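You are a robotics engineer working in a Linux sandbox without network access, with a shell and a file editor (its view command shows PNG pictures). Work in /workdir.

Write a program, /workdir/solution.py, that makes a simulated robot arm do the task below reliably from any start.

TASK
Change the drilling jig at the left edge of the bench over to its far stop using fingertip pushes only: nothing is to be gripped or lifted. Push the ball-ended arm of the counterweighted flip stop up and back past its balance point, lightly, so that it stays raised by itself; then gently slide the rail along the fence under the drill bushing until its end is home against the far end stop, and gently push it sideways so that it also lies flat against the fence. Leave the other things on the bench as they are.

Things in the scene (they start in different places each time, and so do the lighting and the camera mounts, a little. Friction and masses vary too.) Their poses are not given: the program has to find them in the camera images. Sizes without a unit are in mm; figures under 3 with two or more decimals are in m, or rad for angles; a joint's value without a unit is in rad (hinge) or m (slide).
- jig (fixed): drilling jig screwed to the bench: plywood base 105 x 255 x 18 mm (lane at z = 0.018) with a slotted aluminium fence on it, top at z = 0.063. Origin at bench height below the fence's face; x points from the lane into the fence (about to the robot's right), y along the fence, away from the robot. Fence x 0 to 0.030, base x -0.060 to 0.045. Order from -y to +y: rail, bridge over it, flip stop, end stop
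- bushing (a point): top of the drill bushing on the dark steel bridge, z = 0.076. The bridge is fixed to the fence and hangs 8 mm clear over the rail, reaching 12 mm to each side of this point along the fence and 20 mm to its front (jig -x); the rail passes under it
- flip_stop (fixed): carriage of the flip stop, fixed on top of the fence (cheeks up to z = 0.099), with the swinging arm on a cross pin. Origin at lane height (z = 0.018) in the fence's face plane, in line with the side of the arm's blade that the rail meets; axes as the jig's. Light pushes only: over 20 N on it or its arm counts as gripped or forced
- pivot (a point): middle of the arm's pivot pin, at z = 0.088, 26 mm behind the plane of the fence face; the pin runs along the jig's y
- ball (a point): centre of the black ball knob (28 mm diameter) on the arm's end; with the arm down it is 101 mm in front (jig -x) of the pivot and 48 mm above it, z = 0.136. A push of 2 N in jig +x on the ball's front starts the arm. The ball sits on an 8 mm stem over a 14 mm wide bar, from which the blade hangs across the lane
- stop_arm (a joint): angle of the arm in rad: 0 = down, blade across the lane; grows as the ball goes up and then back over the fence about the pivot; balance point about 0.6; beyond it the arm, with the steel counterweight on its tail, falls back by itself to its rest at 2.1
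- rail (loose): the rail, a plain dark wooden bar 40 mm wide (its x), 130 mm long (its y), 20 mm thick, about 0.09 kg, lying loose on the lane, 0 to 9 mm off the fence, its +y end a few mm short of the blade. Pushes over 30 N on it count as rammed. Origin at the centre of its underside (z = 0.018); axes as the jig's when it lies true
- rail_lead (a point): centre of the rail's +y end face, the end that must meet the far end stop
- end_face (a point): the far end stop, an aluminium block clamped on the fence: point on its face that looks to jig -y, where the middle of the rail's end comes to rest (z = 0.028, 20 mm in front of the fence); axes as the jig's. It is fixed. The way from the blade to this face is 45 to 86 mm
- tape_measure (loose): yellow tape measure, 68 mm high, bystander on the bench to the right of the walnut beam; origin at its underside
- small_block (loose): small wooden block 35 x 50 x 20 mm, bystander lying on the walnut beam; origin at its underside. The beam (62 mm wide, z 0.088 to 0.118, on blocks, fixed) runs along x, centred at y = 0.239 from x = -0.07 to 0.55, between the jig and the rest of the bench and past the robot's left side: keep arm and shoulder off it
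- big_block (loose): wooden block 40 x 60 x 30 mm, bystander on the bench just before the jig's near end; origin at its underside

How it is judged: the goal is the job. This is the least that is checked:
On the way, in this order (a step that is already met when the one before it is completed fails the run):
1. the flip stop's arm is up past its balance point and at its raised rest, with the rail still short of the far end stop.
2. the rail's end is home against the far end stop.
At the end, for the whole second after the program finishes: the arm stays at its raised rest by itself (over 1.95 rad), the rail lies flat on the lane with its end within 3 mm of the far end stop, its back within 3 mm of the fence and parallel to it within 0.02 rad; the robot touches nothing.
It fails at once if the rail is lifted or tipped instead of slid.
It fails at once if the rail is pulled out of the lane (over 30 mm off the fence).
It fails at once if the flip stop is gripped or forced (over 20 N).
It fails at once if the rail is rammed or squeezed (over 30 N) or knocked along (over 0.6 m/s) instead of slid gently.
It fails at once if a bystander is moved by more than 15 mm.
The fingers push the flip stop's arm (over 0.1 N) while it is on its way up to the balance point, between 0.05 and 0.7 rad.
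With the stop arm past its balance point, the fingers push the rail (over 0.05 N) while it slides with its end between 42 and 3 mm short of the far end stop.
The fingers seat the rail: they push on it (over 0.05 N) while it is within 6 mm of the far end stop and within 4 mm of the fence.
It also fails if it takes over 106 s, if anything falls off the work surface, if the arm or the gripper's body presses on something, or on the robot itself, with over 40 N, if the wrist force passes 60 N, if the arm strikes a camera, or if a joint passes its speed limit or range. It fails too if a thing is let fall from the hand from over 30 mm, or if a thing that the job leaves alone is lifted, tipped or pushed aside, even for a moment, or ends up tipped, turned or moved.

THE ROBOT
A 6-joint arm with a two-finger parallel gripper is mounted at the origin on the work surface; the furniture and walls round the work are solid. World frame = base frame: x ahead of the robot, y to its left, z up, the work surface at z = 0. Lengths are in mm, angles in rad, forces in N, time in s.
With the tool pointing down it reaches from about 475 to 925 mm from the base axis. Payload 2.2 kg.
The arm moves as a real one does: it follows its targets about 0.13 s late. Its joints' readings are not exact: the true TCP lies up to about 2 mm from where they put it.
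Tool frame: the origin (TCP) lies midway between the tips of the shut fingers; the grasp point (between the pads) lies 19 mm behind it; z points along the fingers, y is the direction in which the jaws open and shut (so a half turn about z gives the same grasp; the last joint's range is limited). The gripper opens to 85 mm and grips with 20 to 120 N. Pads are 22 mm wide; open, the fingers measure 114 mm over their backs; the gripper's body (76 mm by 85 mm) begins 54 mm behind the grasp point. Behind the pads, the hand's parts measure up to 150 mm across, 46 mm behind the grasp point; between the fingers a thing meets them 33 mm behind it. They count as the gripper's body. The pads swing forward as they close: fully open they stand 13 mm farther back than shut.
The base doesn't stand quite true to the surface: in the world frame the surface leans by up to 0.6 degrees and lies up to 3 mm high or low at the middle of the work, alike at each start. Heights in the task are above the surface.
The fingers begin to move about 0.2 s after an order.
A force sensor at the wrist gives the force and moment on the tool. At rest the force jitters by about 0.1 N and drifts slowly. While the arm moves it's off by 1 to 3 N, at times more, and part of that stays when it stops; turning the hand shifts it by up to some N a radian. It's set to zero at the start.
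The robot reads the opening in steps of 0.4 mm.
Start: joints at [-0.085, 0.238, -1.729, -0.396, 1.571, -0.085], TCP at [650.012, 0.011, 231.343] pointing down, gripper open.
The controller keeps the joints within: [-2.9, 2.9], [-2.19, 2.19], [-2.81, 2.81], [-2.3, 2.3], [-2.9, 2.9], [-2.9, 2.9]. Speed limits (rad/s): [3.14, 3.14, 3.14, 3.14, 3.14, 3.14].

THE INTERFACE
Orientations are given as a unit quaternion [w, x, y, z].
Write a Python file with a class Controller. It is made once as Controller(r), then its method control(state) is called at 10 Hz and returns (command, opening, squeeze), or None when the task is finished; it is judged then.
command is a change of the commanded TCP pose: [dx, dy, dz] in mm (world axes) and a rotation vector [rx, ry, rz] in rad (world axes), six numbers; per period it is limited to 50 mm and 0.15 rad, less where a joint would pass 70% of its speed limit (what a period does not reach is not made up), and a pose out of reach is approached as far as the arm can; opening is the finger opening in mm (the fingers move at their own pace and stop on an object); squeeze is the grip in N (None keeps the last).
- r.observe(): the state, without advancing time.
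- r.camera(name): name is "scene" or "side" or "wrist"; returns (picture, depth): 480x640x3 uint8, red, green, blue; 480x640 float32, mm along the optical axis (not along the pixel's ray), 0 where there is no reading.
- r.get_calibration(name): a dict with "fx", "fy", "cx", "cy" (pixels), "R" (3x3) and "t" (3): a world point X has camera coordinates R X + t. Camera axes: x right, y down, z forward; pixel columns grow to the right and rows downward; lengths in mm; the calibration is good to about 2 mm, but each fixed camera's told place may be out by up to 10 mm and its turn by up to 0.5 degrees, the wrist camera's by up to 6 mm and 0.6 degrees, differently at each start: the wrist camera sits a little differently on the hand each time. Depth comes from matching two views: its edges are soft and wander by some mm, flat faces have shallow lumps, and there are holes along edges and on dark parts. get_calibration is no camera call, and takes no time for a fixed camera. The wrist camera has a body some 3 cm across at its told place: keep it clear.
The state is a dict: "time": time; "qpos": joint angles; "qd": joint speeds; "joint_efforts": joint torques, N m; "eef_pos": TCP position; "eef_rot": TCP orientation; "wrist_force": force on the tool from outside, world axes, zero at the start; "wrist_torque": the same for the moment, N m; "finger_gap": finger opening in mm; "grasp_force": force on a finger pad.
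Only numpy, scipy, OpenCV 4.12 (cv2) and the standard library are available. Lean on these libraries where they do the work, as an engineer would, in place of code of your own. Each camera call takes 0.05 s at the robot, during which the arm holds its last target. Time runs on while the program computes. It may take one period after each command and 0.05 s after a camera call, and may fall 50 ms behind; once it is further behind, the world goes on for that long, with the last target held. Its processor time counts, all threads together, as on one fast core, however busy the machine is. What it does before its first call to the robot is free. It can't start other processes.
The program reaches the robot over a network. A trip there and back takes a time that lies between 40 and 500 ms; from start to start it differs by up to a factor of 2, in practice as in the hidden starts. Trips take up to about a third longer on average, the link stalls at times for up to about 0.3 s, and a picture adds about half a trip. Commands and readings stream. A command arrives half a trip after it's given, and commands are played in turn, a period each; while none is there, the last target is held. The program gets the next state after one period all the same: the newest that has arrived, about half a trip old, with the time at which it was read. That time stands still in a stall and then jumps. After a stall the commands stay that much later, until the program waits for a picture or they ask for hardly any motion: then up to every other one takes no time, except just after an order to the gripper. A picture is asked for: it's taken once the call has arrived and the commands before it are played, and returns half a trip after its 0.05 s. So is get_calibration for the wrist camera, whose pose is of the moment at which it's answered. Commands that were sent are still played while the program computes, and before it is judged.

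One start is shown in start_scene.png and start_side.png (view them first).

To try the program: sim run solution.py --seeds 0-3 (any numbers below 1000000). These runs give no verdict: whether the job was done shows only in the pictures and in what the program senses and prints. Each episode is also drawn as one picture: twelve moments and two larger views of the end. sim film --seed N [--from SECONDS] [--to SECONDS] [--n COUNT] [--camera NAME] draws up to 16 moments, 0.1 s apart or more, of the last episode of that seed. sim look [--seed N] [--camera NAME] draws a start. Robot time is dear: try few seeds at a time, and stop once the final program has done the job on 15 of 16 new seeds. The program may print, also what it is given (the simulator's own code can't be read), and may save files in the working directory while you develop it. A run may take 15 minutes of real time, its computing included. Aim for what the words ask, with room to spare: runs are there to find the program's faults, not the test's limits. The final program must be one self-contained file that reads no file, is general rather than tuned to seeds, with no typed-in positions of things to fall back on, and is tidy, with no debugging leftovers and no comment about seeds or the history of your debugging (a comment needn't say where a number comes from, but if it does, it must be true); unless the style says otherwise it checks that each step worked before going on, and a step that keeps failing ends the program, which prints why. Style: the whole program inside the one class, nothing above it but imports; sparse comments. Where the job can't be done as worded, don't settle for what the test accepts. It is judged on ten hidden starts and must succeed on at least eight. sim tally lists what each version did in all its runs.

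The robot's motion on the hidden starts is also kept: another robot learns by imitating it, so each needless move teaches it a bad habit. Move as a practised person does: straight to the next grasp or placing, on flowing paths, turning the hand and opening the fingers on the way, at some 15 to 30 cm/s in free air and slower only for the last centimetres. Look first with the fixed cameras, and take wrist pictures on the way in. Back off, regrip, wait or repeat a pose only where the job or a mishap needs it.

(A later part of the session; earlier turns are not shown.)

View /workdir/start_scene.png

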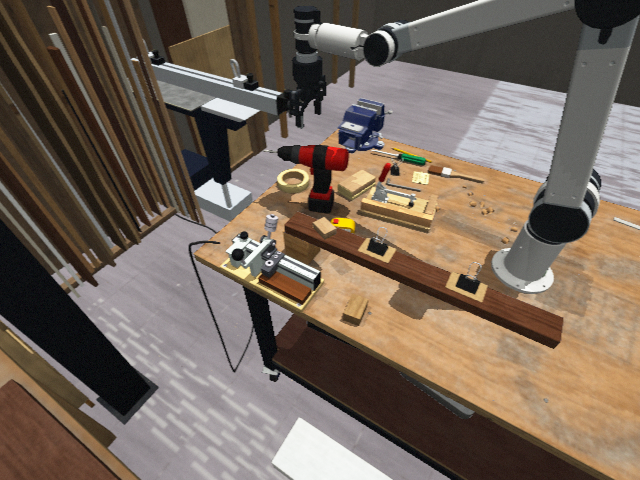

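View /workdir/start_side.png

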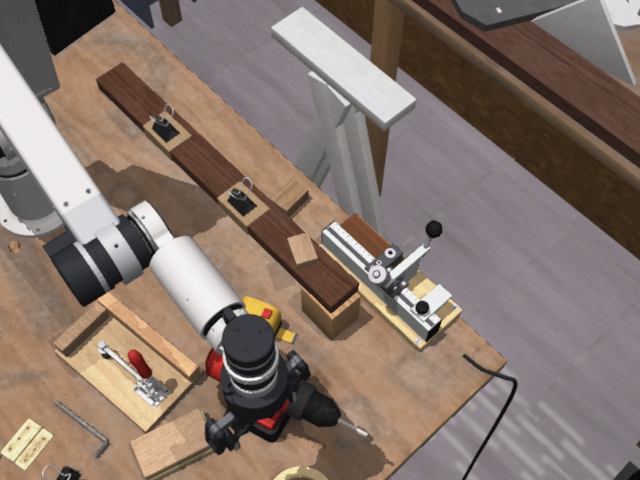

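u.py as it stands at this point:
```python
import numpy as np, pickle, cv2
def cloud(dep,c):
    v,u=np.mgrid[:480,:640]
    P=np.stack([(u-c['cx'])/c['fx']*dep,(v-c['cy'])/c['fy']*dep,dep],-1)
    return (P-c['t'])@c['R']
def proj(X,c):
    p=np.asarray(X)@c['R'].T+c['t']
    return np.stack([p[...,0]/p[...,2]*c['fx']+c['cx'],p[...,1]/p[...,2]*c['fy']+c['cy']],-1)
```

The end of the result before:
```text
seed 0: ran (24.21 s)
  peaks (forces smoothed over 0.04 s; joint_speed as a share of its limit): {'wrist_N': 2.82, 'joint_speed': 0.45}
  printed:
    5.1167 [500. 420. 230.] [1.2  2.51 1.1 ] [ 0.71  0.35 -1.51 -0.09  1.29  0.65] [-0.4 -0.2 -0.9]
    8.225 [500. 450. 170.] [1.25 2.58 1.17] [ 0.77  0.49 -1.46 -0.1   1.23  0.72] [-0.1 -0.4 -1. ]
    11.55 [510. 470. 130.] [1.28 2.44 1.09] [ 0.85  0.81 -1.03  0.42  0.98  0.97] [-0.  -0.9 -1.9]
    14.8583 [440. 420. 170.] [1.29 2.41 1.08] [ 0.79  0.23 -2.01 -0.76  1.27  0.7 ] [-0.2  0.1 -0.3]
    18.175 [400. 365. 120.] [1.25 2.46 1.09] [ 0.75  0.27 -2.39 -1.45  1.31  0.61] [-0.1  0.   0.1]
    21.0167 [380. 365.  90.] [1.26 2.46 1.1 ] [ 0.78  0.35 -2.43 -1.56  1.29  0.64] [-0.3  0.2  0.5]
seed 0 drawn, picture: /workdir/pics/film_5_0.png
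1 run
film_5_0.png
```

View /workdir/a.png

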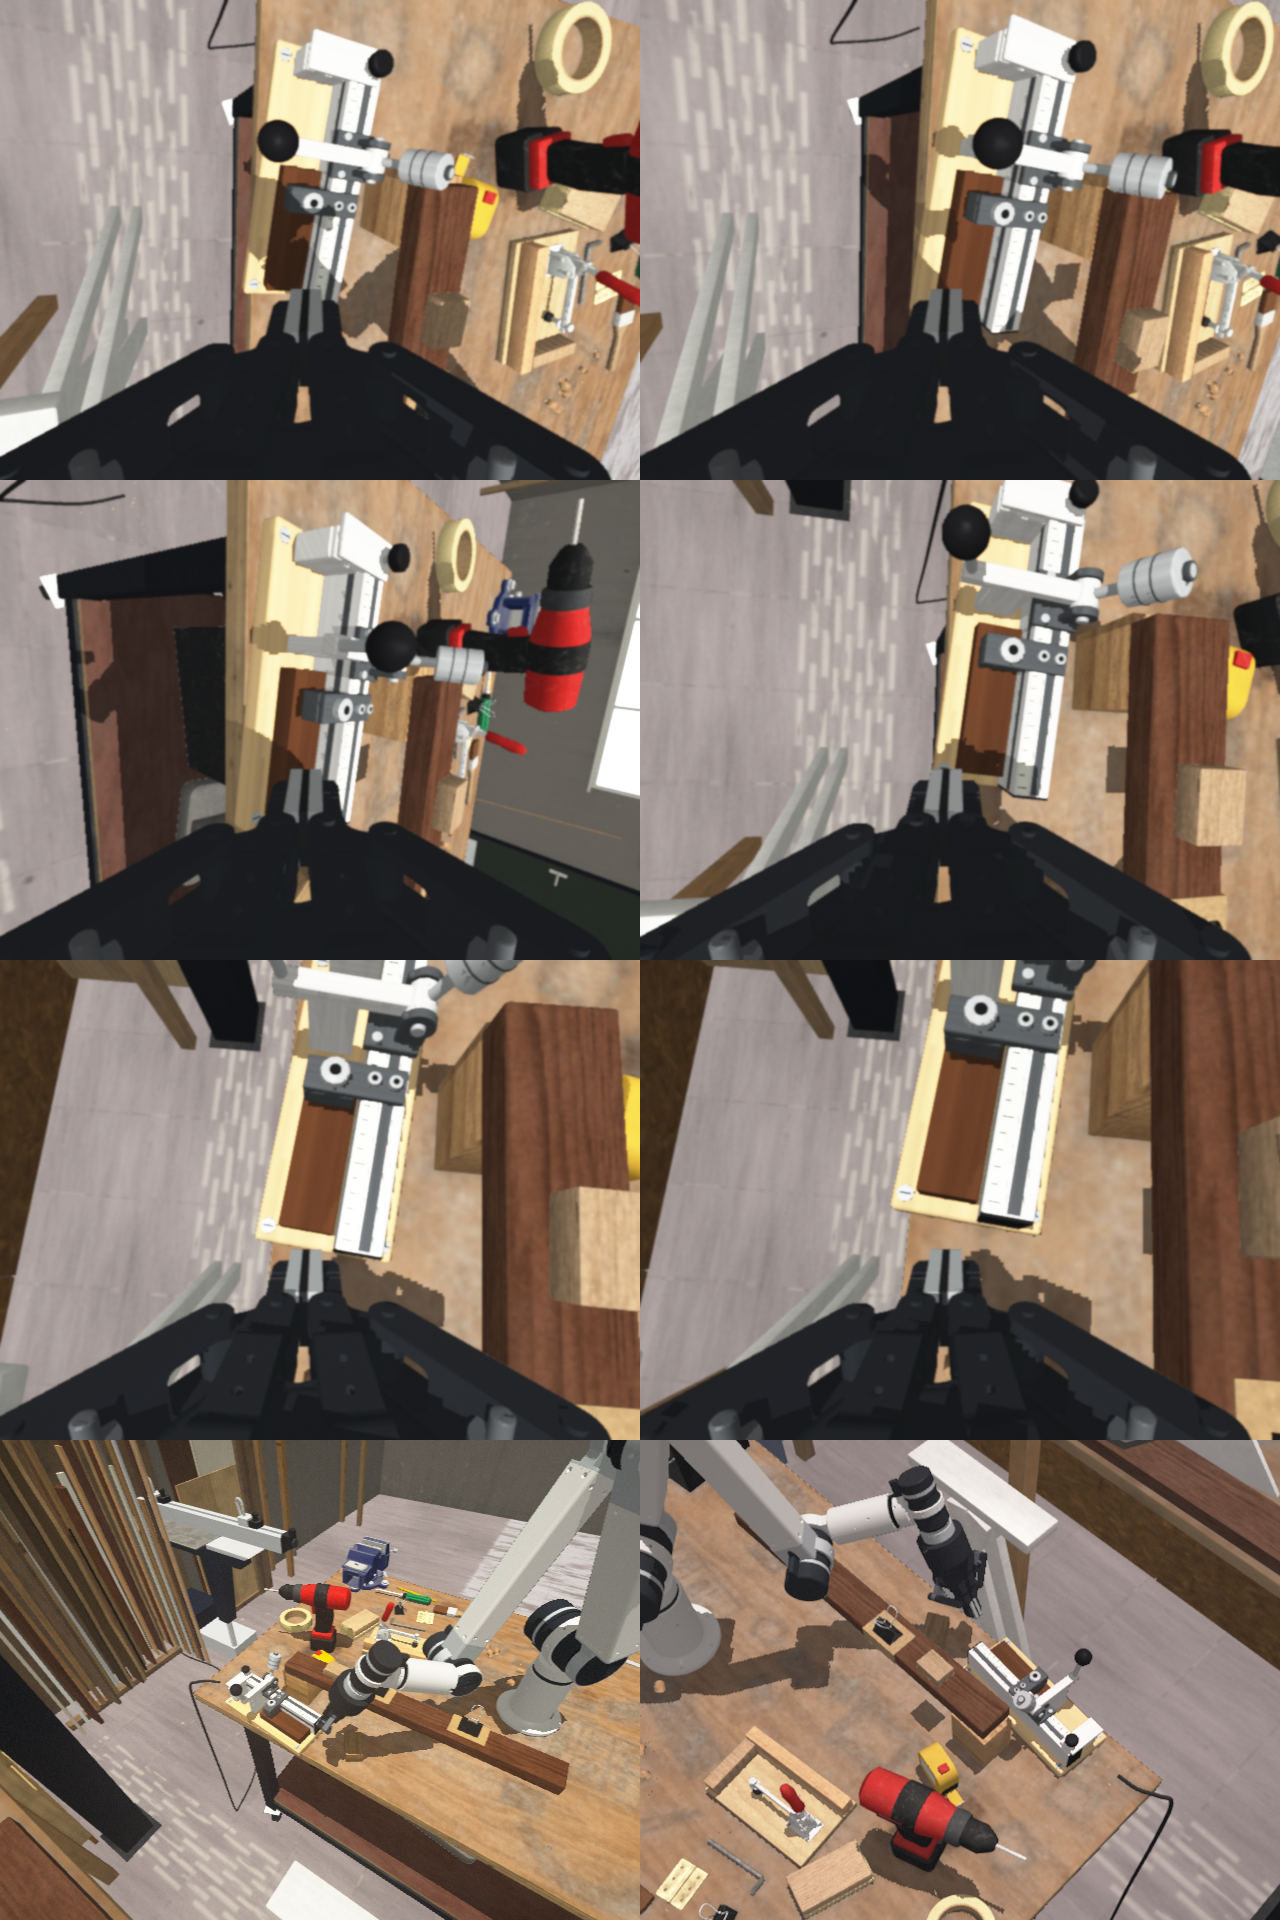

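```bash
cd /workdir; cat > kin.py <<'E'
from u import *
from scipy.spatial.transform import Rotation as Ro
from scipy.optimize import least_squares
log,pics=pickle.load(open('d/ex1.pkl','rb'))
Q=np.array([l[0]['qpos'] for l in log]);P=np.array([l[0]['eef_pos'] for l in log]);R=Ro.from_quat(np.roll([l[0]['eef_rot'] for l in log],-1,1)).as_matrix()
def fk(q,g):
    r=lambda a,x:Ro.from_euler(a,x).as_matrix()
    R1=r('z',q[0]);R2=R1@r('y',q[1]);R3=R2@r('y',-q[2]);R4=R3@r('y',q[3])
    p2=R1@[g[0],0,g[1]];p3=p2+R2@[0,0,g[2]];p4=p3+R3@[g[7],g[6],g[3]];p5=p4+R4@[0,0,g[4]]
    return p2,p3,p4,p5,R4
if __name__=='__main__':
  def res(g): return np.concatenate([fk(q,g)[3]+Rm[:,2]*g[5]-p for q,p,Rm in zip(Q,P,R)])
  o=least_squares(res,[0,200,500,500,150,250,50,0]);print(o.x.round(2),np.abs(o.fun).max())
  for p in pics[:6]: print([x.round() for x in fk(p[3]['qpos'],o.x)[:4]])
  for p in pics[:6]:
    c,st=p[2:];Rt=Ro.from_quat(np.roll(st['eef_rot'],-1)).as_matrix()
    print((Rt.T@(-c['R'].T@c['t']-st['eef_pos'])).round(2),Ro.from_matrix(c['R']@Rt).as_rotvec().round(4))
  for l in log[:45]: print(round(l[0]['time'],2),l[0]['eef_pos'].round(1),l[1].round(1),l[0]['wrist_force'].round(2))
E
python3 kin.py
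cat > v4.py <<'E'
from u import *
log,pics=pickle.load(open('d/ex1.pkl','rb'))
rows=[]
for k in [0,1,3]:
    im,dep,c,st=pics[k]
    z=cloud(dep,c)[...,2]
    zz=cv2.applyColorMap(np.clip((z+10)*1.5,0,255).astype(np.uint8),cv2.COLORMAP_TURBO);zz[dep==0]=0
    f=lambda a,i:cv2.resize(a[0:340,220:480],None,fx=2.4,fy=2.4,interpolation=i)
    rows.append(np.vstack([f(im[...,::-1],cv2.INTER_CUBIC),f(zz,0)]))
cv2.imwrite('a.png',np.hstack(rows))
E
python3 v4.py
```

View /workdir/a.png

```text
[  0.   229.1  394.22 392.73 192.44 229.53  55.13   0.  ] 5.684341886080801e-13
[array([  0.,   0., 229.]), array([103.,  89., 599.]), array([351., 377., 486.]), array([493., 500., 447.])]
[array([  0.,   0., 229.]), array([133., 128., 577.]), array([358., 421., 432.]), array([492., 549., 379.])]
[array([  0.,   0., 229.]), array([188., 214., 502.]), array([396., 535., 400.]), array([495., 647., 279.])]
[array([  0.,   0., 229.]), array([ 63.,  63., 613.]), array([243., 321., 371.]), array([378., 457., 389.])]
[array([  0.,   0., 229.]), array([ 76.,  71., 609.]), array([172., 236., 261.]), array([304., 359., 329.])]
[array([  0.,   0., 229.]), array([ 95.,  94., 600.]), array([155., 231., 233.]), array([284., 359., 299.])]
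[  73.37    8.44 -141.86] [ 0.2277  0.2269 -1.5585]
[  73.37    8.44 -141.86] [ 0.2277  0.2269 -1.5585]
[  73.37    8.44 -141.86] [ 0.2277  0.2269 -1.5585]
[  73.37    8.44 -141.86] [ 0.2277  0.2269 -1.5585]
[  73.37    8.44 -141.86] [ 0.2277  0.2269 -1.5585]
[  73.37    8.44 -141.86] [ 0.2277  0.2269 -1.5585]
0.0 [648.8  -2.4 230.3] [648.7  -2.2 230.6] [0. 0. 0.]
0.0 [648.8  -2.4 230.3] [ 6.483e+02 -6.000e-01  2.326e+02] [0. 0. 0.]
0.0 [648.8  -2.4 230.3] [647.3   2.9 236.7] [0. 0. 0.]
0.02 [648.8  -2.4 230.3] [646.    7.9 242.9] [ 0.17 -0.03  0.08]
0.12 [648.8  -2.4 230.3] [644.4  13.8 250.1] [ 0.15 -0.04 -0.  ]
0.24 [648.8  -2.4 230.3] [642.8  19.7 257.4] [-0.01 -0.06  0.02]
0.34 [648.8  -2.4 230.3] [641.4  24.7 263.5] [-0.1   0.01  0.13]
0.42 [648.8  -2.4 230.5] [640.5  28.1 267.7] [-0.2  -0.13  0.19]
0.51 [648.9  -2.3 231.4] [640.1  29.7 269.7] [-0.21  0.04 -0.45]
0.61 [649.   -0.  234.2] [640.  30. 270.] [-0.55  0.08 -0.05]
0.7 [648.3   4.  238.2] [639.9  30.2 270. ] [-0.88 -0.24 -0.2 ]
0.82 [646.7  11.2 246. ] [639.4  31.8 269.8] [-0.91 -0.44  0.03]
0.94 [645.   18.5 254.5] [638.   35.6 269.4] [-0.61 -0.97 -0.75]
1.02 [644.   23.  259.7] [635.6  42.4 268.7] [ 0.78  0.18 -0.22]
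1.15 [642.4  29.5 266.8] [631.9  52.6 267.7] [0.35 0.16 0.06]
1.25 [641.6  33.3 269.7] [626.9  66.4 266.3] [-0.33  0.1   0.09]
1.34 [641.2  35.8 270.7] [620.7  83.7 264.5] [-0.26  0.31 -0.68]
1.41 [641.1  37.1 270.8] [613.3 104.3 262.4] [ 0.05  0.73 -0.45]
1.48 [641.   35.4 270.9] [604.9 127.8 260. ] [-0.01  0.2   0.14]
1.58 [641.   34.  271.6] [595.6 153.8 257.3] [-0.01  0.59  0.11]
1.74 [639.1  38.1 272. ] [585.6 181.5 254.5] [0.33 0.27 0.29]
1.85 [635.5  48.1 270.3] [575.2 210.4 251.5] [ 0.85 -0.54 -0.58]
1.95 [630.9  61.2 268.6] [564.8 239.6 248.5] [ 1.72 -0.52 -0.61]
2.02 [626.7  73.3 267.2] [554.4 268.5 245.5] [ 0.94 -0.03 -0.63]
2.1 [621.9  87.  265.8] [544.4 296.2 242.7] [-0.23 -0.3   1.11]
2.23 [611.7 116.9 262.8] [535.1 322.2 240. ] [-0.13  0.65  0.44]
2.32 [604.6 137.  260.8] [526.7 345.7 237.6] [-0.75  1.8   2.14]
2.4 [597.3 158.8 259.2] [519.3 366.3 235.5] [ 0.24 -0.51 -1.54]
2.55 [581.2 200.3 255.7] [513.1 383.6 233.7] [-0.63 -0.16 -0.19]
2.6 [575.1 214.5 253. ] [508.1 397.4 232.3] [-1.   -1.65 -0.92]
2.7 [564.4 243.3 249.8] [504.4 407.6 231.3] [-0.28  1.36 -1.82]
2.8 [554.  271.9 247. ] [502.  414.4 230.6] [ 1.25  0.12 -2.49]
2.95 [539.  312.9 242.8] [500.6 418.2 230.2] [0.8  0.18 0.17]
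3.06 [528.2 340.5 240.1] [500.1 419.8 230. ] [0.52 0.5  1.  ]
3.16 [523.3 354.8 238.7] [500. 420. 230.] [-0.89 -0.3  -1.38]
3.2 [522.8 359.2 238. ] [500. 420. 230.] [ 0.44 -2.52 -0.85]
3.3 [516.5 377.1 236.1] [500. 420. 230.] [ 0.07 -0.77 -1.17]
3.45 [506.4 402.1 233.7] [500. 420. 230.] [-1.99  1.34  0.04]
3.54 [504.3 410.3 232.7] [500. 420. 230.] [ 0.33 -0.38 -2.39]
3.62 [502.6 416.  231.9] [500.  420.2 229.7] [-0.89 -0.15 -2.01]
5.3 [501.2 422.5 231.1] [500.  421.1 227.9] [-0.22 -0.09 -1.14]
5.38 [501.2 422.5 231.1] [500.  423.1 223.8] [-0.3  -0.09 -0.99]
5.44 [501.2 422.5 231.1] [500.  426.3 217.4] [-0.58 -0.12 -0.77]
5.6 [501.2 422.5 231.1] [500.  430.4 209.2] [-0.47 -0.53 -1.11]
5.7 [501.2 422.5 231.1] [500. 435. 200.] [-0.52 -0.08 -0.99]
```

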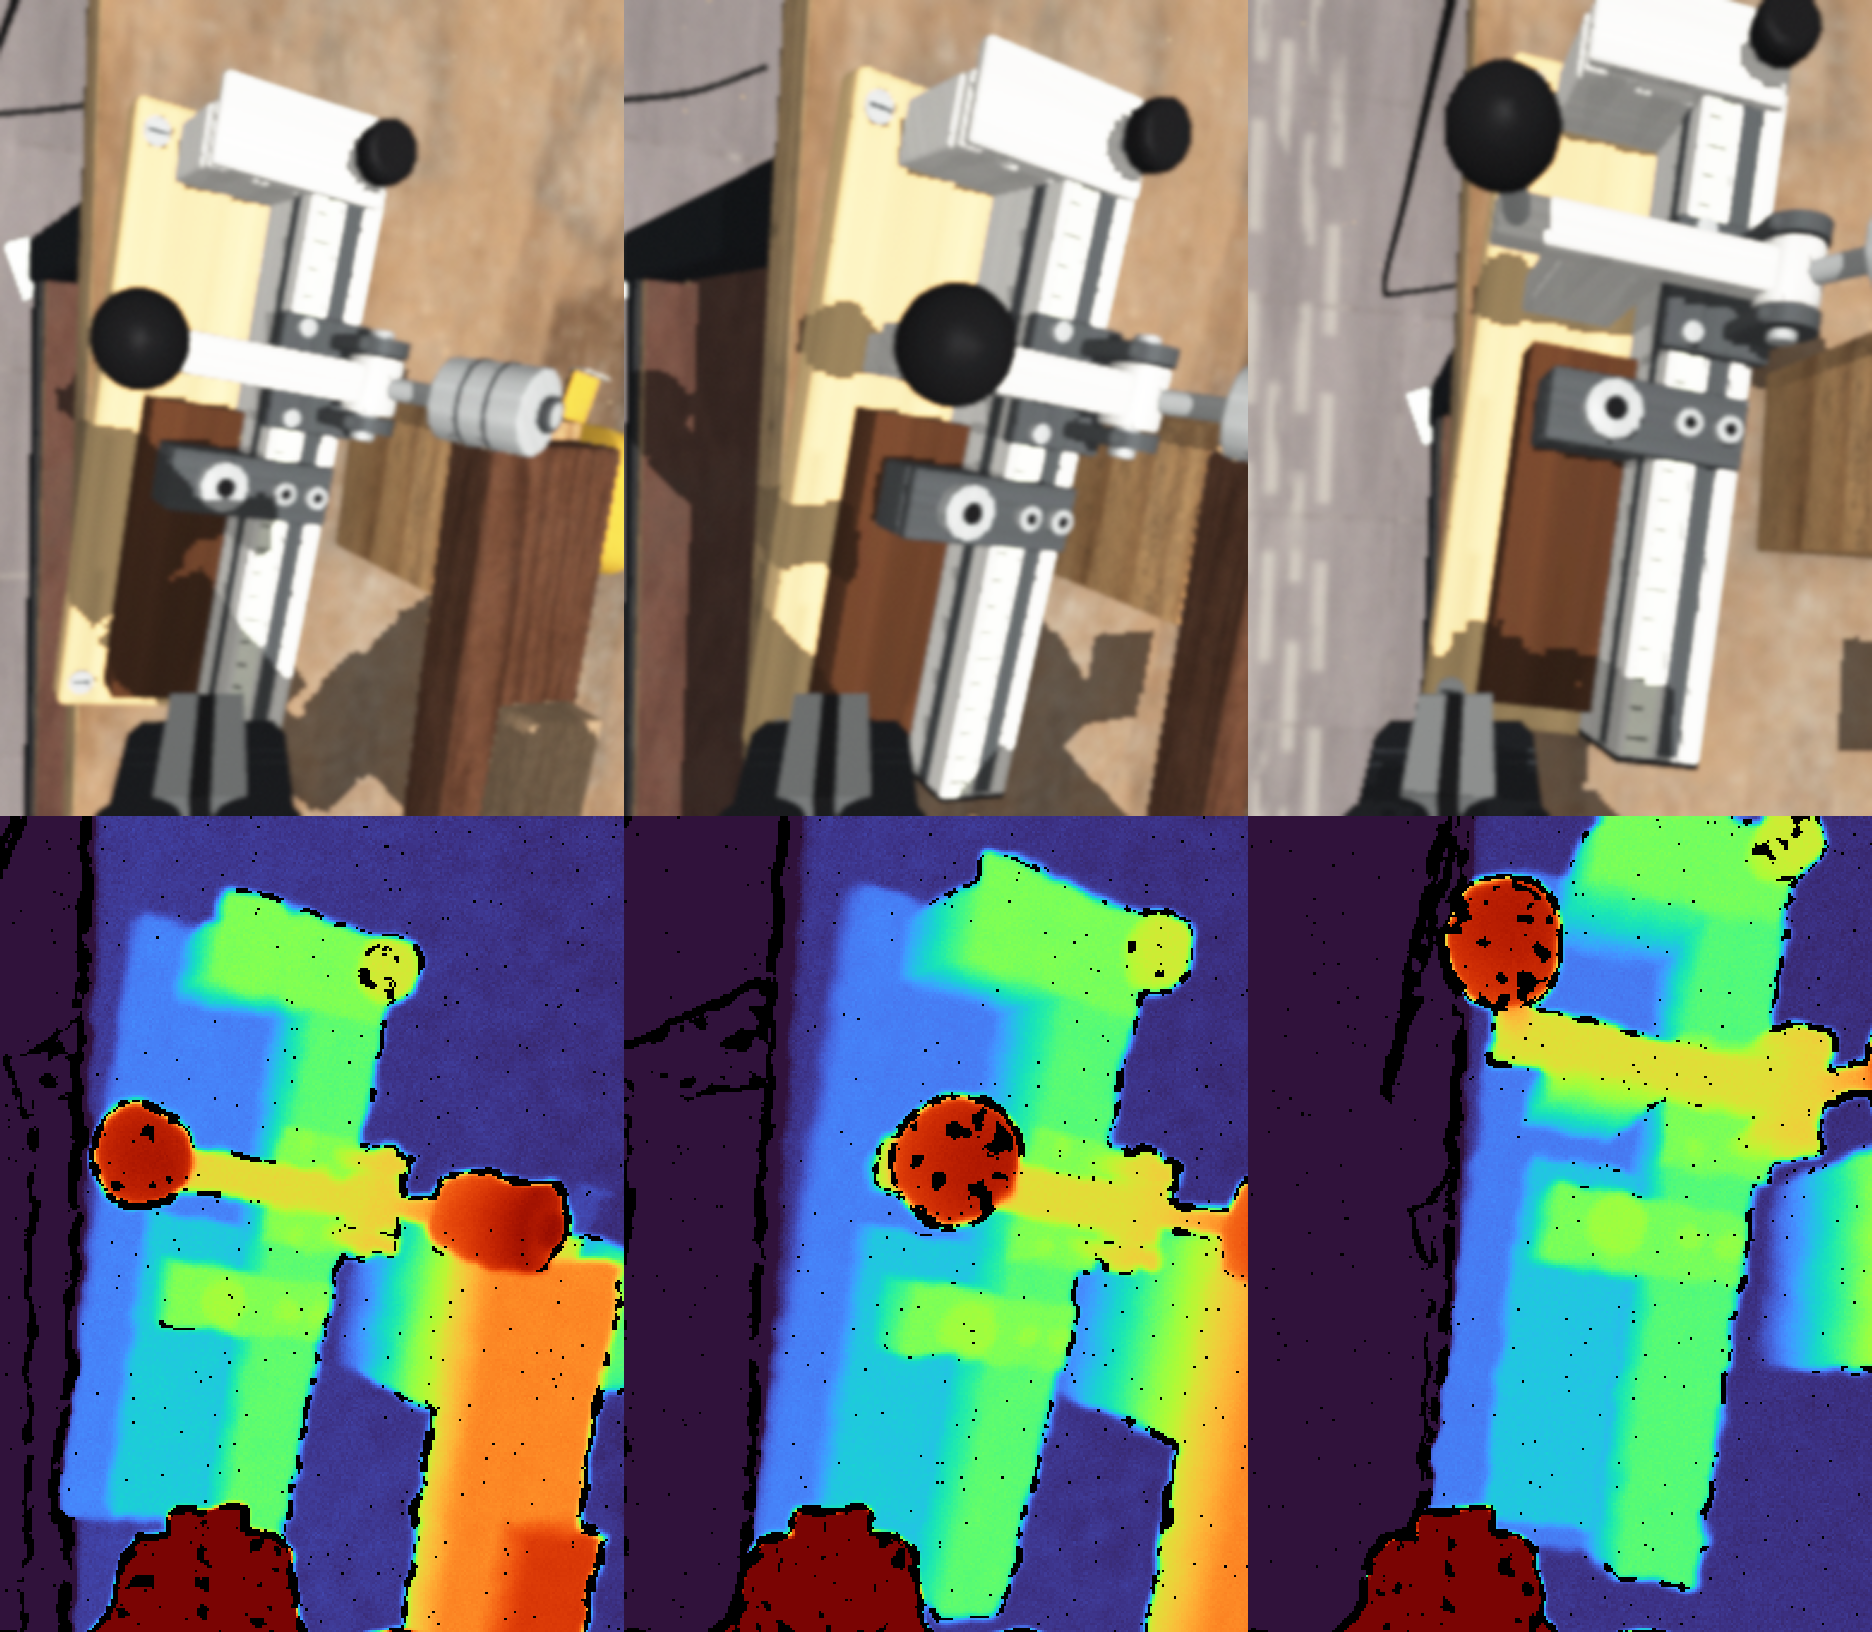

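```bash
cd /workdir; cat > v5.py <<'E'
from u import *
from scipy.spatial.transform import Rotation as Ro
log,pics=pickle.load(open('d/ex1.pkl','rb'))
def plot(P,col,i,j,r1,r2,s,order):
    W,H=int((r1[1]-r1[0])*s),int((r2[1]-r2[0])*s);a=np.full((H,W,3),(90,50,30),np.uint8)
    o=np.argsort(order)
    for p,c in zip(P[o],col[o]): cv2.circle(a,(int((p[i]-r1[0])*s),int((r2[1]-p[j])*s)),1,tuple(map(int,c[::-1])),-1)
    for g in range(-300,700,20):
        if r1[0]<g<r1[1]: x=int((g-r1[0])*s);a[::4,x]=(0,255,0);cv2.putText(a,str(g),(x,12),0,.4,(0,255,255))
        if r2[0]<g<r2[1]: y=int((r2[1]-g)*s);a[y,::4]=(0,255,0);cv2.putText(a,str(g),(0,y),0,.4,(0,255,255))
    return a
if __name__=='__main__':
  Ps=[];Cs=[]
  for k in [0,1,2,3,4]:
    im,dep,c,st=pics[k];P=cloud(dep,c);Rt=Ro.from_quat(np.roll(st['eef_rot'],-1)).as_matrix()
    T=(P-st['eef_pos'])@Rt;m=(dep>0)&(T[...,2]>8)|((dep>0)&(T[...,0]>40));Ps.append(P[m]);Cs.append(im[m])
    if k==4: TT=T[(dep>0)&(T[...,2]<8)];TC=im[(dep>0)&(T[...,2]<8)]
  P=np.vstack(Ps);C=np.vstack(Cs)
  m=(abs(P[:,2]-63)<3)&(P[:,1]>300)&(P[:,1]<370)&(P[:,0]>400)&(P[:,0]<480);f=np.polyfit(P[m,0],P[m,1],1);print(f)
  a=np.arctan(f[0]);o=np.array([530,np.polyval(f,530)+15,0]);J=np.array([[np.sin(a),-np.cos(a),0],[np.cos(a),np.sin(a),0],[0,0,1]])
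  X=(P-o)@J.T;m=(abs(X[:,0])<120)&(abs(X[:,1])<170)&(X[:,2]>-10)&(X[:,2]<180);X=X[m];C=C[m]
  A=plot(X,C,1,0,(-170,130),(-100,100),4,X[:,2]);m=abs(X[:,1]-5)<25
  B=plot(X[m],C[m],0,2,(-110,110),(-10,190),4,-X[m,1]);m=(X[:,0]<-5)&(X[:,0]>-35)
  D=plot(X[m],C[m],1,2,(-170,130),(-10,110),4,-X[m,0])
  E=np.hstack([plot(TT,TC+60,1,2,(-70,70),(-110,10),4,TT[:,0]),plot(TT,TC+60,0,2,(-20,60),(-110,10),4,TT[:,1])])
  cv2.imwrite('a.png',np.vstack([np.hstack([A,B]),np.hstack([D,E])]))
E
python3 v5.py
```

View /workdir/a.png

```text
[-5.32603134e-02  3.58630433e+02]
```

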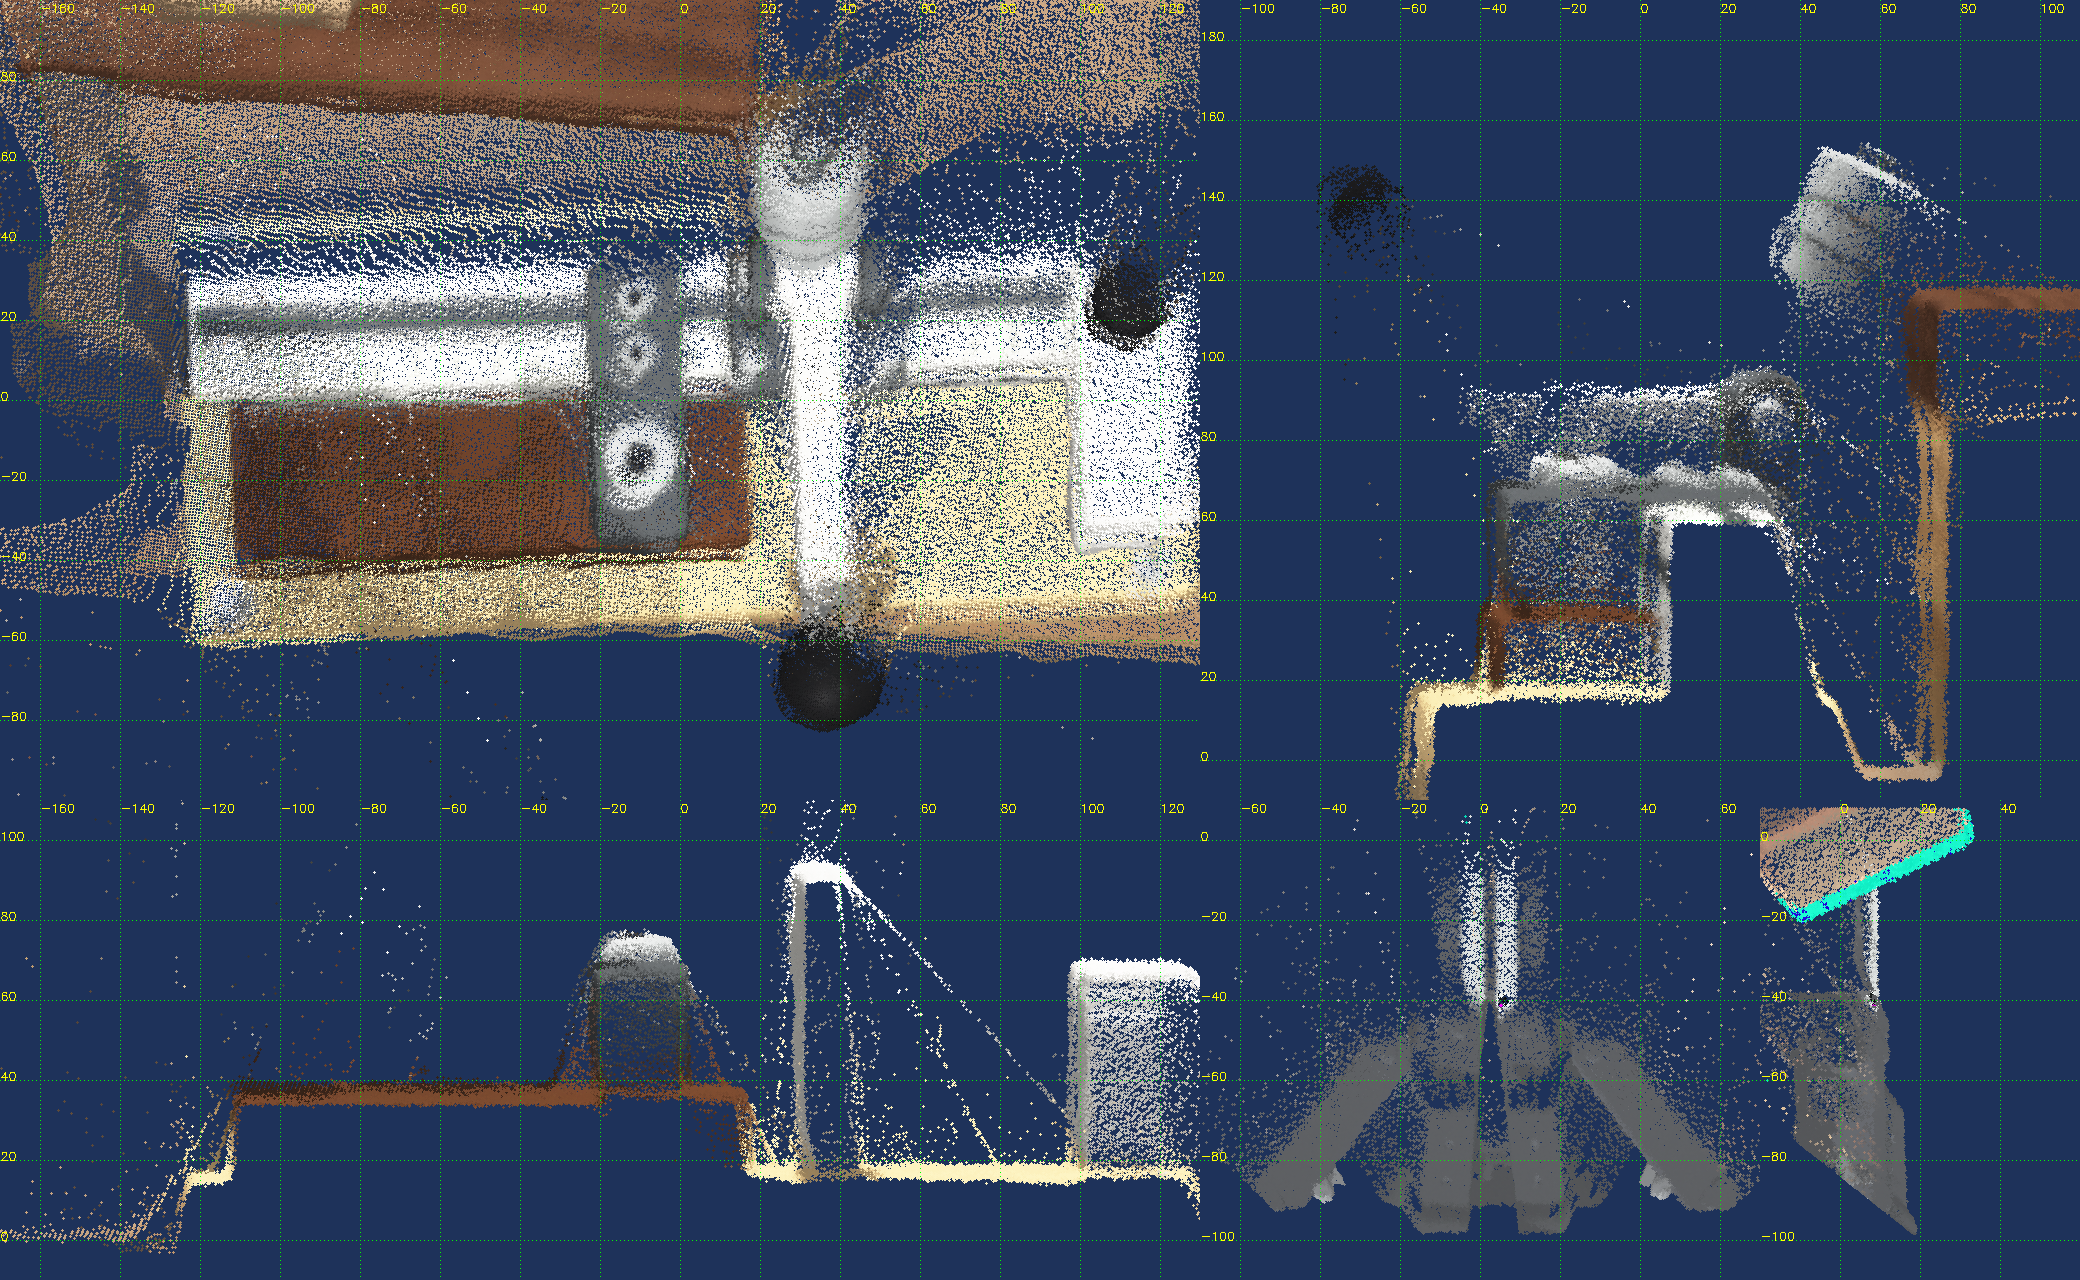

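```bash
cd /workdir; cat > v6.py <<'E'
from v5 import *
im,dep,c,st=pics[5];P=cloud(dep,c);Rt=Ro.from_quat(np.roll(st['eef_rot'],-1)).as_matrix()
T=(P-st['eef_pos'])@Rt
np.set_printoptions(linewidth=200,precision=1,suppress=True)
for v in range(286,345,4): print(v,dep[v,[275,280,284,292,296,304,312,316,326,330]],T[v,294],T[v,280])
a=cv2.resize(im[270:370,250:360,::-1],None,fx=7,fy=7,interpolation=0);a=(255*(a/255.)**.55).astype(np.uint8)
b=cv2.resize(pics[7][0][100:200,290:400,::-1],None,fx=7,fy=7,interpolation=cv2.INTER_CUBIC);b=(255*(b/255.)**.55).astype(np.uint8)
Ps=[];Cs=[]
for k in [0,1,2,3,4,5]:
    im,dep,c,st=pics[k];Ps.append(cloud(dep,c)[dep>0]);Cs.append(im[dep>0])
P=np.vstack(Ps);C=np.vstack(Cs);an=-0.02;o=np.array([530,326,0]);o[1]=341;J=np.array([[np.sin(an),-np.cos(an),0],[np.cos(an),np.sin(an),0],[0,0,1]])
X=(P-o)@J.T;m=(abs(X[:,1]-34)<12)&(abs(X[:,0])<110)&(X[:,2]>-10)
B=plot(X[m],C[m],0,2,(-110,110),(0,175),4,-X[m,1])
cv2.imwrite('a.png',np.hstack([a,b,B]))
E
python3 v6.py
```

View /workdir/a.png

View /workdir/pics/film_5_0.png

```text
286 [249.6 250.2 250.8 246.7 249.9 249.2 249.1 243.2 252.3 250.5] [-32.8 -10.1  85.8] [-33.5 -20.3  87.4]
290 [248.9 249.9 249.9 172.2 169.1 175.3 161.1 157.4 249.9 251. ] [ 1.2 -3.9  8.5] [-36.1 -20.3  86.3]
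294 [249.1 249.9 250.1 148.2 144.2 143.6 144.4 143.4 250.5 248.7] [ 8.1 -2.4 -9.6] [-38.9 -20.3  85.4]
298 [249.2 248.5 246.7 143.9 140.7 140.9 139.8 140.  193.1   0. ] [  8.5  -2.1 -14.1] [-41.  -20.1  83.4]
302 [  0.  167.9   0.  139.1 136.6   0.  137.2 136.6 144.3 145. ] [  8.3  -1.9 -17. ] [ -5.8 -10.8   9.8]
306 [155.3 143.1 143.2 135.7 134.1 135.3 134.2 133.8 142.9 141.4] [  8.5  -1.6 -20.7] [  4.4  -8.  -13.1]
310 [140.6 141.4   0.  130.6 130.3 132.  130.8 131.8 138.4 139.6] [  8.8  -1.3 -24.5] [  3.7  -7.8 -15.1]
314 [136.4 136.5 136.  128.7 127.7 128.4 127.4 126.7 134.9 136.2] [  8.7  -1.1 -27.3] [  4.6  -7.2 -19.9]
318 [134.5 133.2 131.5 126.  126.4 125.3 125.2 125.3 131.6 133.3] [  8.4  -1.  -29.7] [  4.8  -6.8 -23.3]
322 [  0.  130.8 127.4 122.9 123.3 122.3 123.9 123.2 129.4 129.7] [  9.2  -0.7 -33.7] [  4.5  -6.6 -25.9]
326 [128.5 128.5 122.1 120.7 119.5 121.5 120.6 120.5 127.1 127.1] [  8.6  -0.6 -35.3] [  4.4  -6.3 -28.4]
330 [125.2 124.2 119.6 117.4 118.3 118.4 117.3 117.8 120.    0. ] [  8.9  -0.3 -38.3] [  5.3  -5.8 -32.5]
334 [113.3 112.8 113.6 116.2 116.  117.4 116.8 113.3 110.1 110.8] [  7.8  -0.3 -39.1] [ 10.3  -4.5 -42.9]
338 [109.2 108.8 110.6 111.9 117.  118.  110.6 111.1 107.8 106.9] [  7.7  -0.2 -41.3] [ 11.3  -4.  -46.8]
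342 [107.9 107.6 108.2 109.4 116.3 117.8 109.1 109.7 106.3 107.8] [  8.4   0.1 -44.6] [ 10.9  -3.9 -48.2]
```

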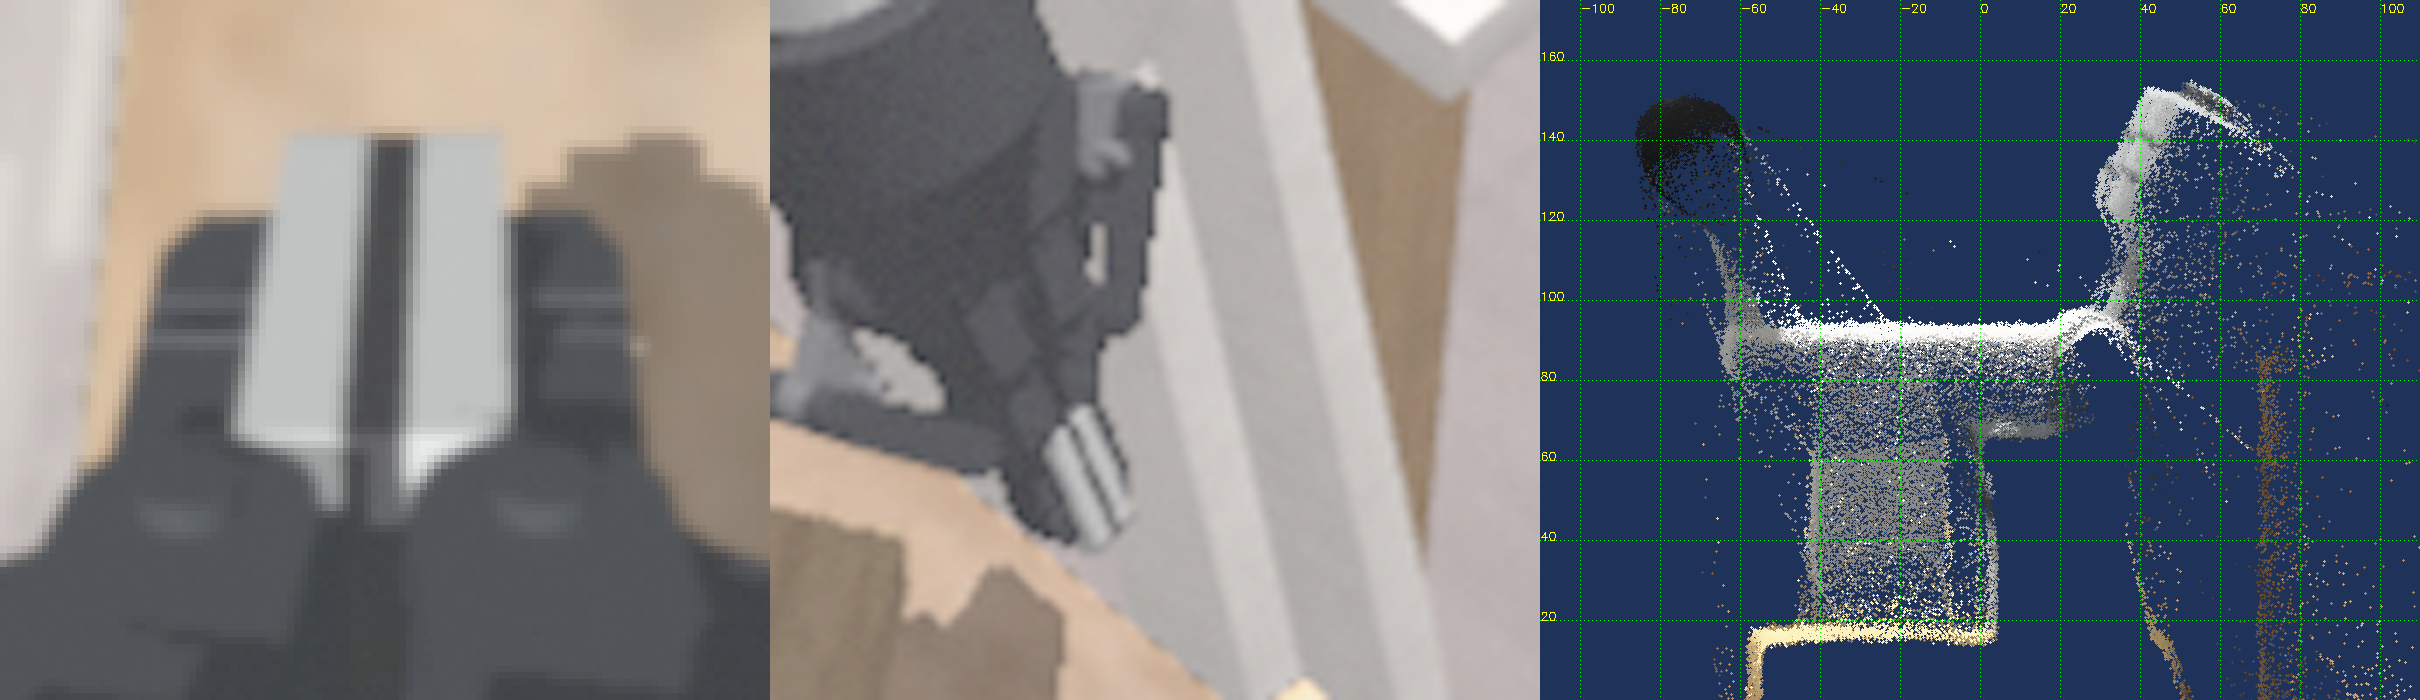

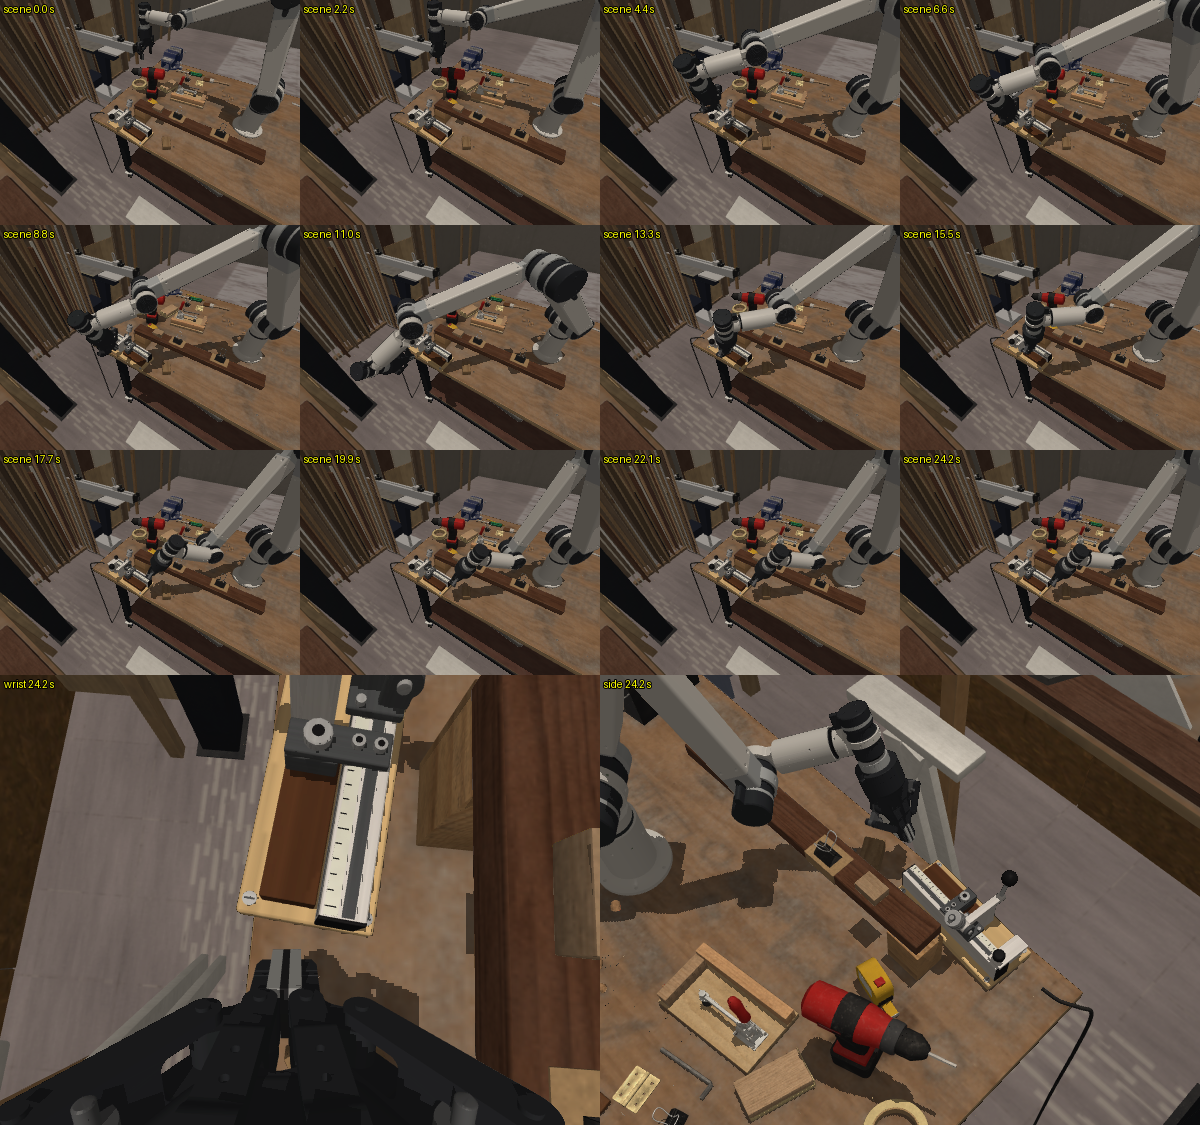

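```bash
cd /workdir; cat > clr.py <<'E'
import numpy as np
from scipy.spatial.transform import Rotation as Ro
for tcp in [(365,370,27),(400,365,27),(450,365,27)]:
  for roll,pitch in [(0,15),(10,10),(10,15),(10,20),(15,20),(15,25),(20,30),(15,30)]:
    R=(Ro.from_euler('y',-pitch,degrees=True)*Ro.from_euler('x',-roll,degrees=True)*Ro.from_euler('x',np.pi)).as_matrix()
    p5=np.array(tcp)-229.53*R[:,2];q1=np.arctan2(p5[1],p5[0])-np.arcsin(55.13/np.hypot(*p5[:2]))
    n=np.array([-np.sin(q1),np.cos(q1),0]);d=np.cross(R[:,2],n);d/=np.linalg.norm(d)
    p4=p5-192.44*d;L=np.linalg.norm(p4-55.13*n-[0,0,229.1])
    print(tcp,roll,pitch,p4.round(),'q3',round(np.pi-2*np.arcsin(L/787),2))
E
python3 clr.py
cat > co.py <<'E'
from u import *
import time
def locate(P):
    P=P[(P[:,0]>150)&(P[:,0]<900)&(P[:,1]>275)&(P[:,1]<600)&(P[:,2]>-25)&(P[:,2]<180)]
    h,e=np.histogram(P[:,2],np.arange(-25,14,2));z0=e[h.argmax()]+1
    best=(-1,)
    for yaw in np.radians(np.arange(-20,21,2)):
        s,c=np.sin(yaw),np.cos(yaw);A=np.array([[s,-c],[c,s]])
        q=P[:,:2]@A.T;lo=q.min(0)-60;ij=((q-lo)/4).astype(int);sh=ij.max(0)+16
        sc=0
        for z,x0,x1,y0,y1 in [(63,0,30,-125,125),(38,-44,-4,-115,15),(18,-60,-46,-127,127)]:
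            m=np.zeros(sh,np.float32);k=abs(P[:,2]-z0-z)<7;m[ij[k,0],ij[k,1]]=1
            T=np.zeros((24,64),np.float32);T[(x0+60)//4:(x1+60)//4,(y0+128)//4:(y1+128)//4]=1
            sc=sc+cv2.matchTemplate(m,T,cv2.TM_CCORR)
        i=np.unravel_index(sc.argmax(),sc.shape)
        if sc[i]>best[0]: best=(sc[i],yaw,(lo+np.array(i)*4+[60,128])@A,A)
    sc,yaw,o,A=best
    q=(P[:,:2]-o)@A.T;k=(P[:,2]-z0>82)&(q[:,0]<-20)&(q[:,0]>-100)&(abs(q[:,1])<100)
    return sc,np.degrees(yaw),o,z0,k.sum(),np.median(q[k,1])
for k in range(4):
    d=pickle.load(open(f'd/cap{k}.pkl','rb'));im,dep,c=d['scene'];P=cloud(dep,c)[dep>0]
    t=time.time();print(locate(P),time.time()-t)
    m=(P[:,0]>50)&(P[:,0]<400)&(abs(P[:,1]-239)<40)&(P[:,2]<200);print(P[m][np.argsort(P[m,2])[-3:]].round())
E
python3 co.py
```

```text
(365, 370, 27) 0 15 [169. 239. 212.] q3 2.39
(365, 370, 27) 10 10 [191. 273. 250.] q3 2.28
(365, 370, 27) 10 15 [175. 269. 236.] q3 2.31
(365, 370, 27) 10 20 [161. 266. 220.] q3 2.34
(365, 370, 27) 15 20 [165. 282. 232.] q3 2.3
(365, 370, 27) 15 25 [152. 279. 217.] q3 2.32
(365, 370, 27) 20 30 [144. 293. 214.] q3 2.3
(365, 370, 27) 15 30 [139. 276. 200.] q3 2.34
(400, 365, 27) 0 15 [197. 242. 210.] q3 2.34
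(400, 365, 27) 10 10 [219. 275. 248.] q3 2.23
(400, 365, 27) 10 15 [203. 272. 233.] q3 2.26
(400, 365, 27) 10 20 [188. 269. 216.] q3 2.29
(400, 365, 27) 15 20 [192. 284. 227.] q3 2.25
(400, 365, 27) 15 25 [178. 282. 210.] q3 2.28
(400, 365, 27) 20 30 [170. 295. 206.] q3 2.26
(400, 365, 27) 15 30 [166. 279. 193.] q3 2.3
(450, 365, 27) 0 15 [241. 251. 209.] q3 2.24
(450, 365, 27) 10 10 [261. 284. 245.] q3 2.13
(450, 365, 27) 10 15 [245. 281. 229.] q3 2.17
(450, 365, 27) 10 20 [230. 278. 211.] q3 2.2
(450, 365, 27) 15 20 [234. 293. 222.] q3 2.16
(450, 365, 27) 15 25 [220. 291. 204.] q3 2.19
(450, 365, 27) 20 30 [211. 304. 197.] q3 2.17
(450, 365, 27) 15 30 [207. 289. 184.] q3 2.21
(np.float32(701.0), np.float64(4.0), array([526.65953644, 352.74156447]), np.int64(-14), np.int64(210), np.float64(23.569031188771664)) 0.06679081916809082
[[329. 233. 127.]
 [108. 228. 128.]
 [330. 231. 128.]]
(np.float32(705.0), np.float64(0.0), array([494.00723147, 343.96352198]), np.int64(-6), np.int64(228), np.float64(25.264681159287193)) 0.055573225021362305
[[107. 229. 136.]
 [332. 234. 136.]
 [106. 229. 138.]]
(np.float32(699.0), np.float64(-4.0), array([507.2303067 , 350.40384904]), np.int64(-14), np.int64(199), np.float64(29.725395622168335)) 0.04935169219970703
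[[322. 237. 130.]
 [323. 239. 130.]
 [325. 236. 131.]]
(np.float32(729.0), np.float64(-4.0), array([529.90963555, 337.99860556]), np.int64(-2), np.int64(210), np.float64(32.14344095628725)) 0.05171370506286621
[[116. 228. 139.]
 [ 93. 226. 139.]
 [ 92. 229. 140.]]
```

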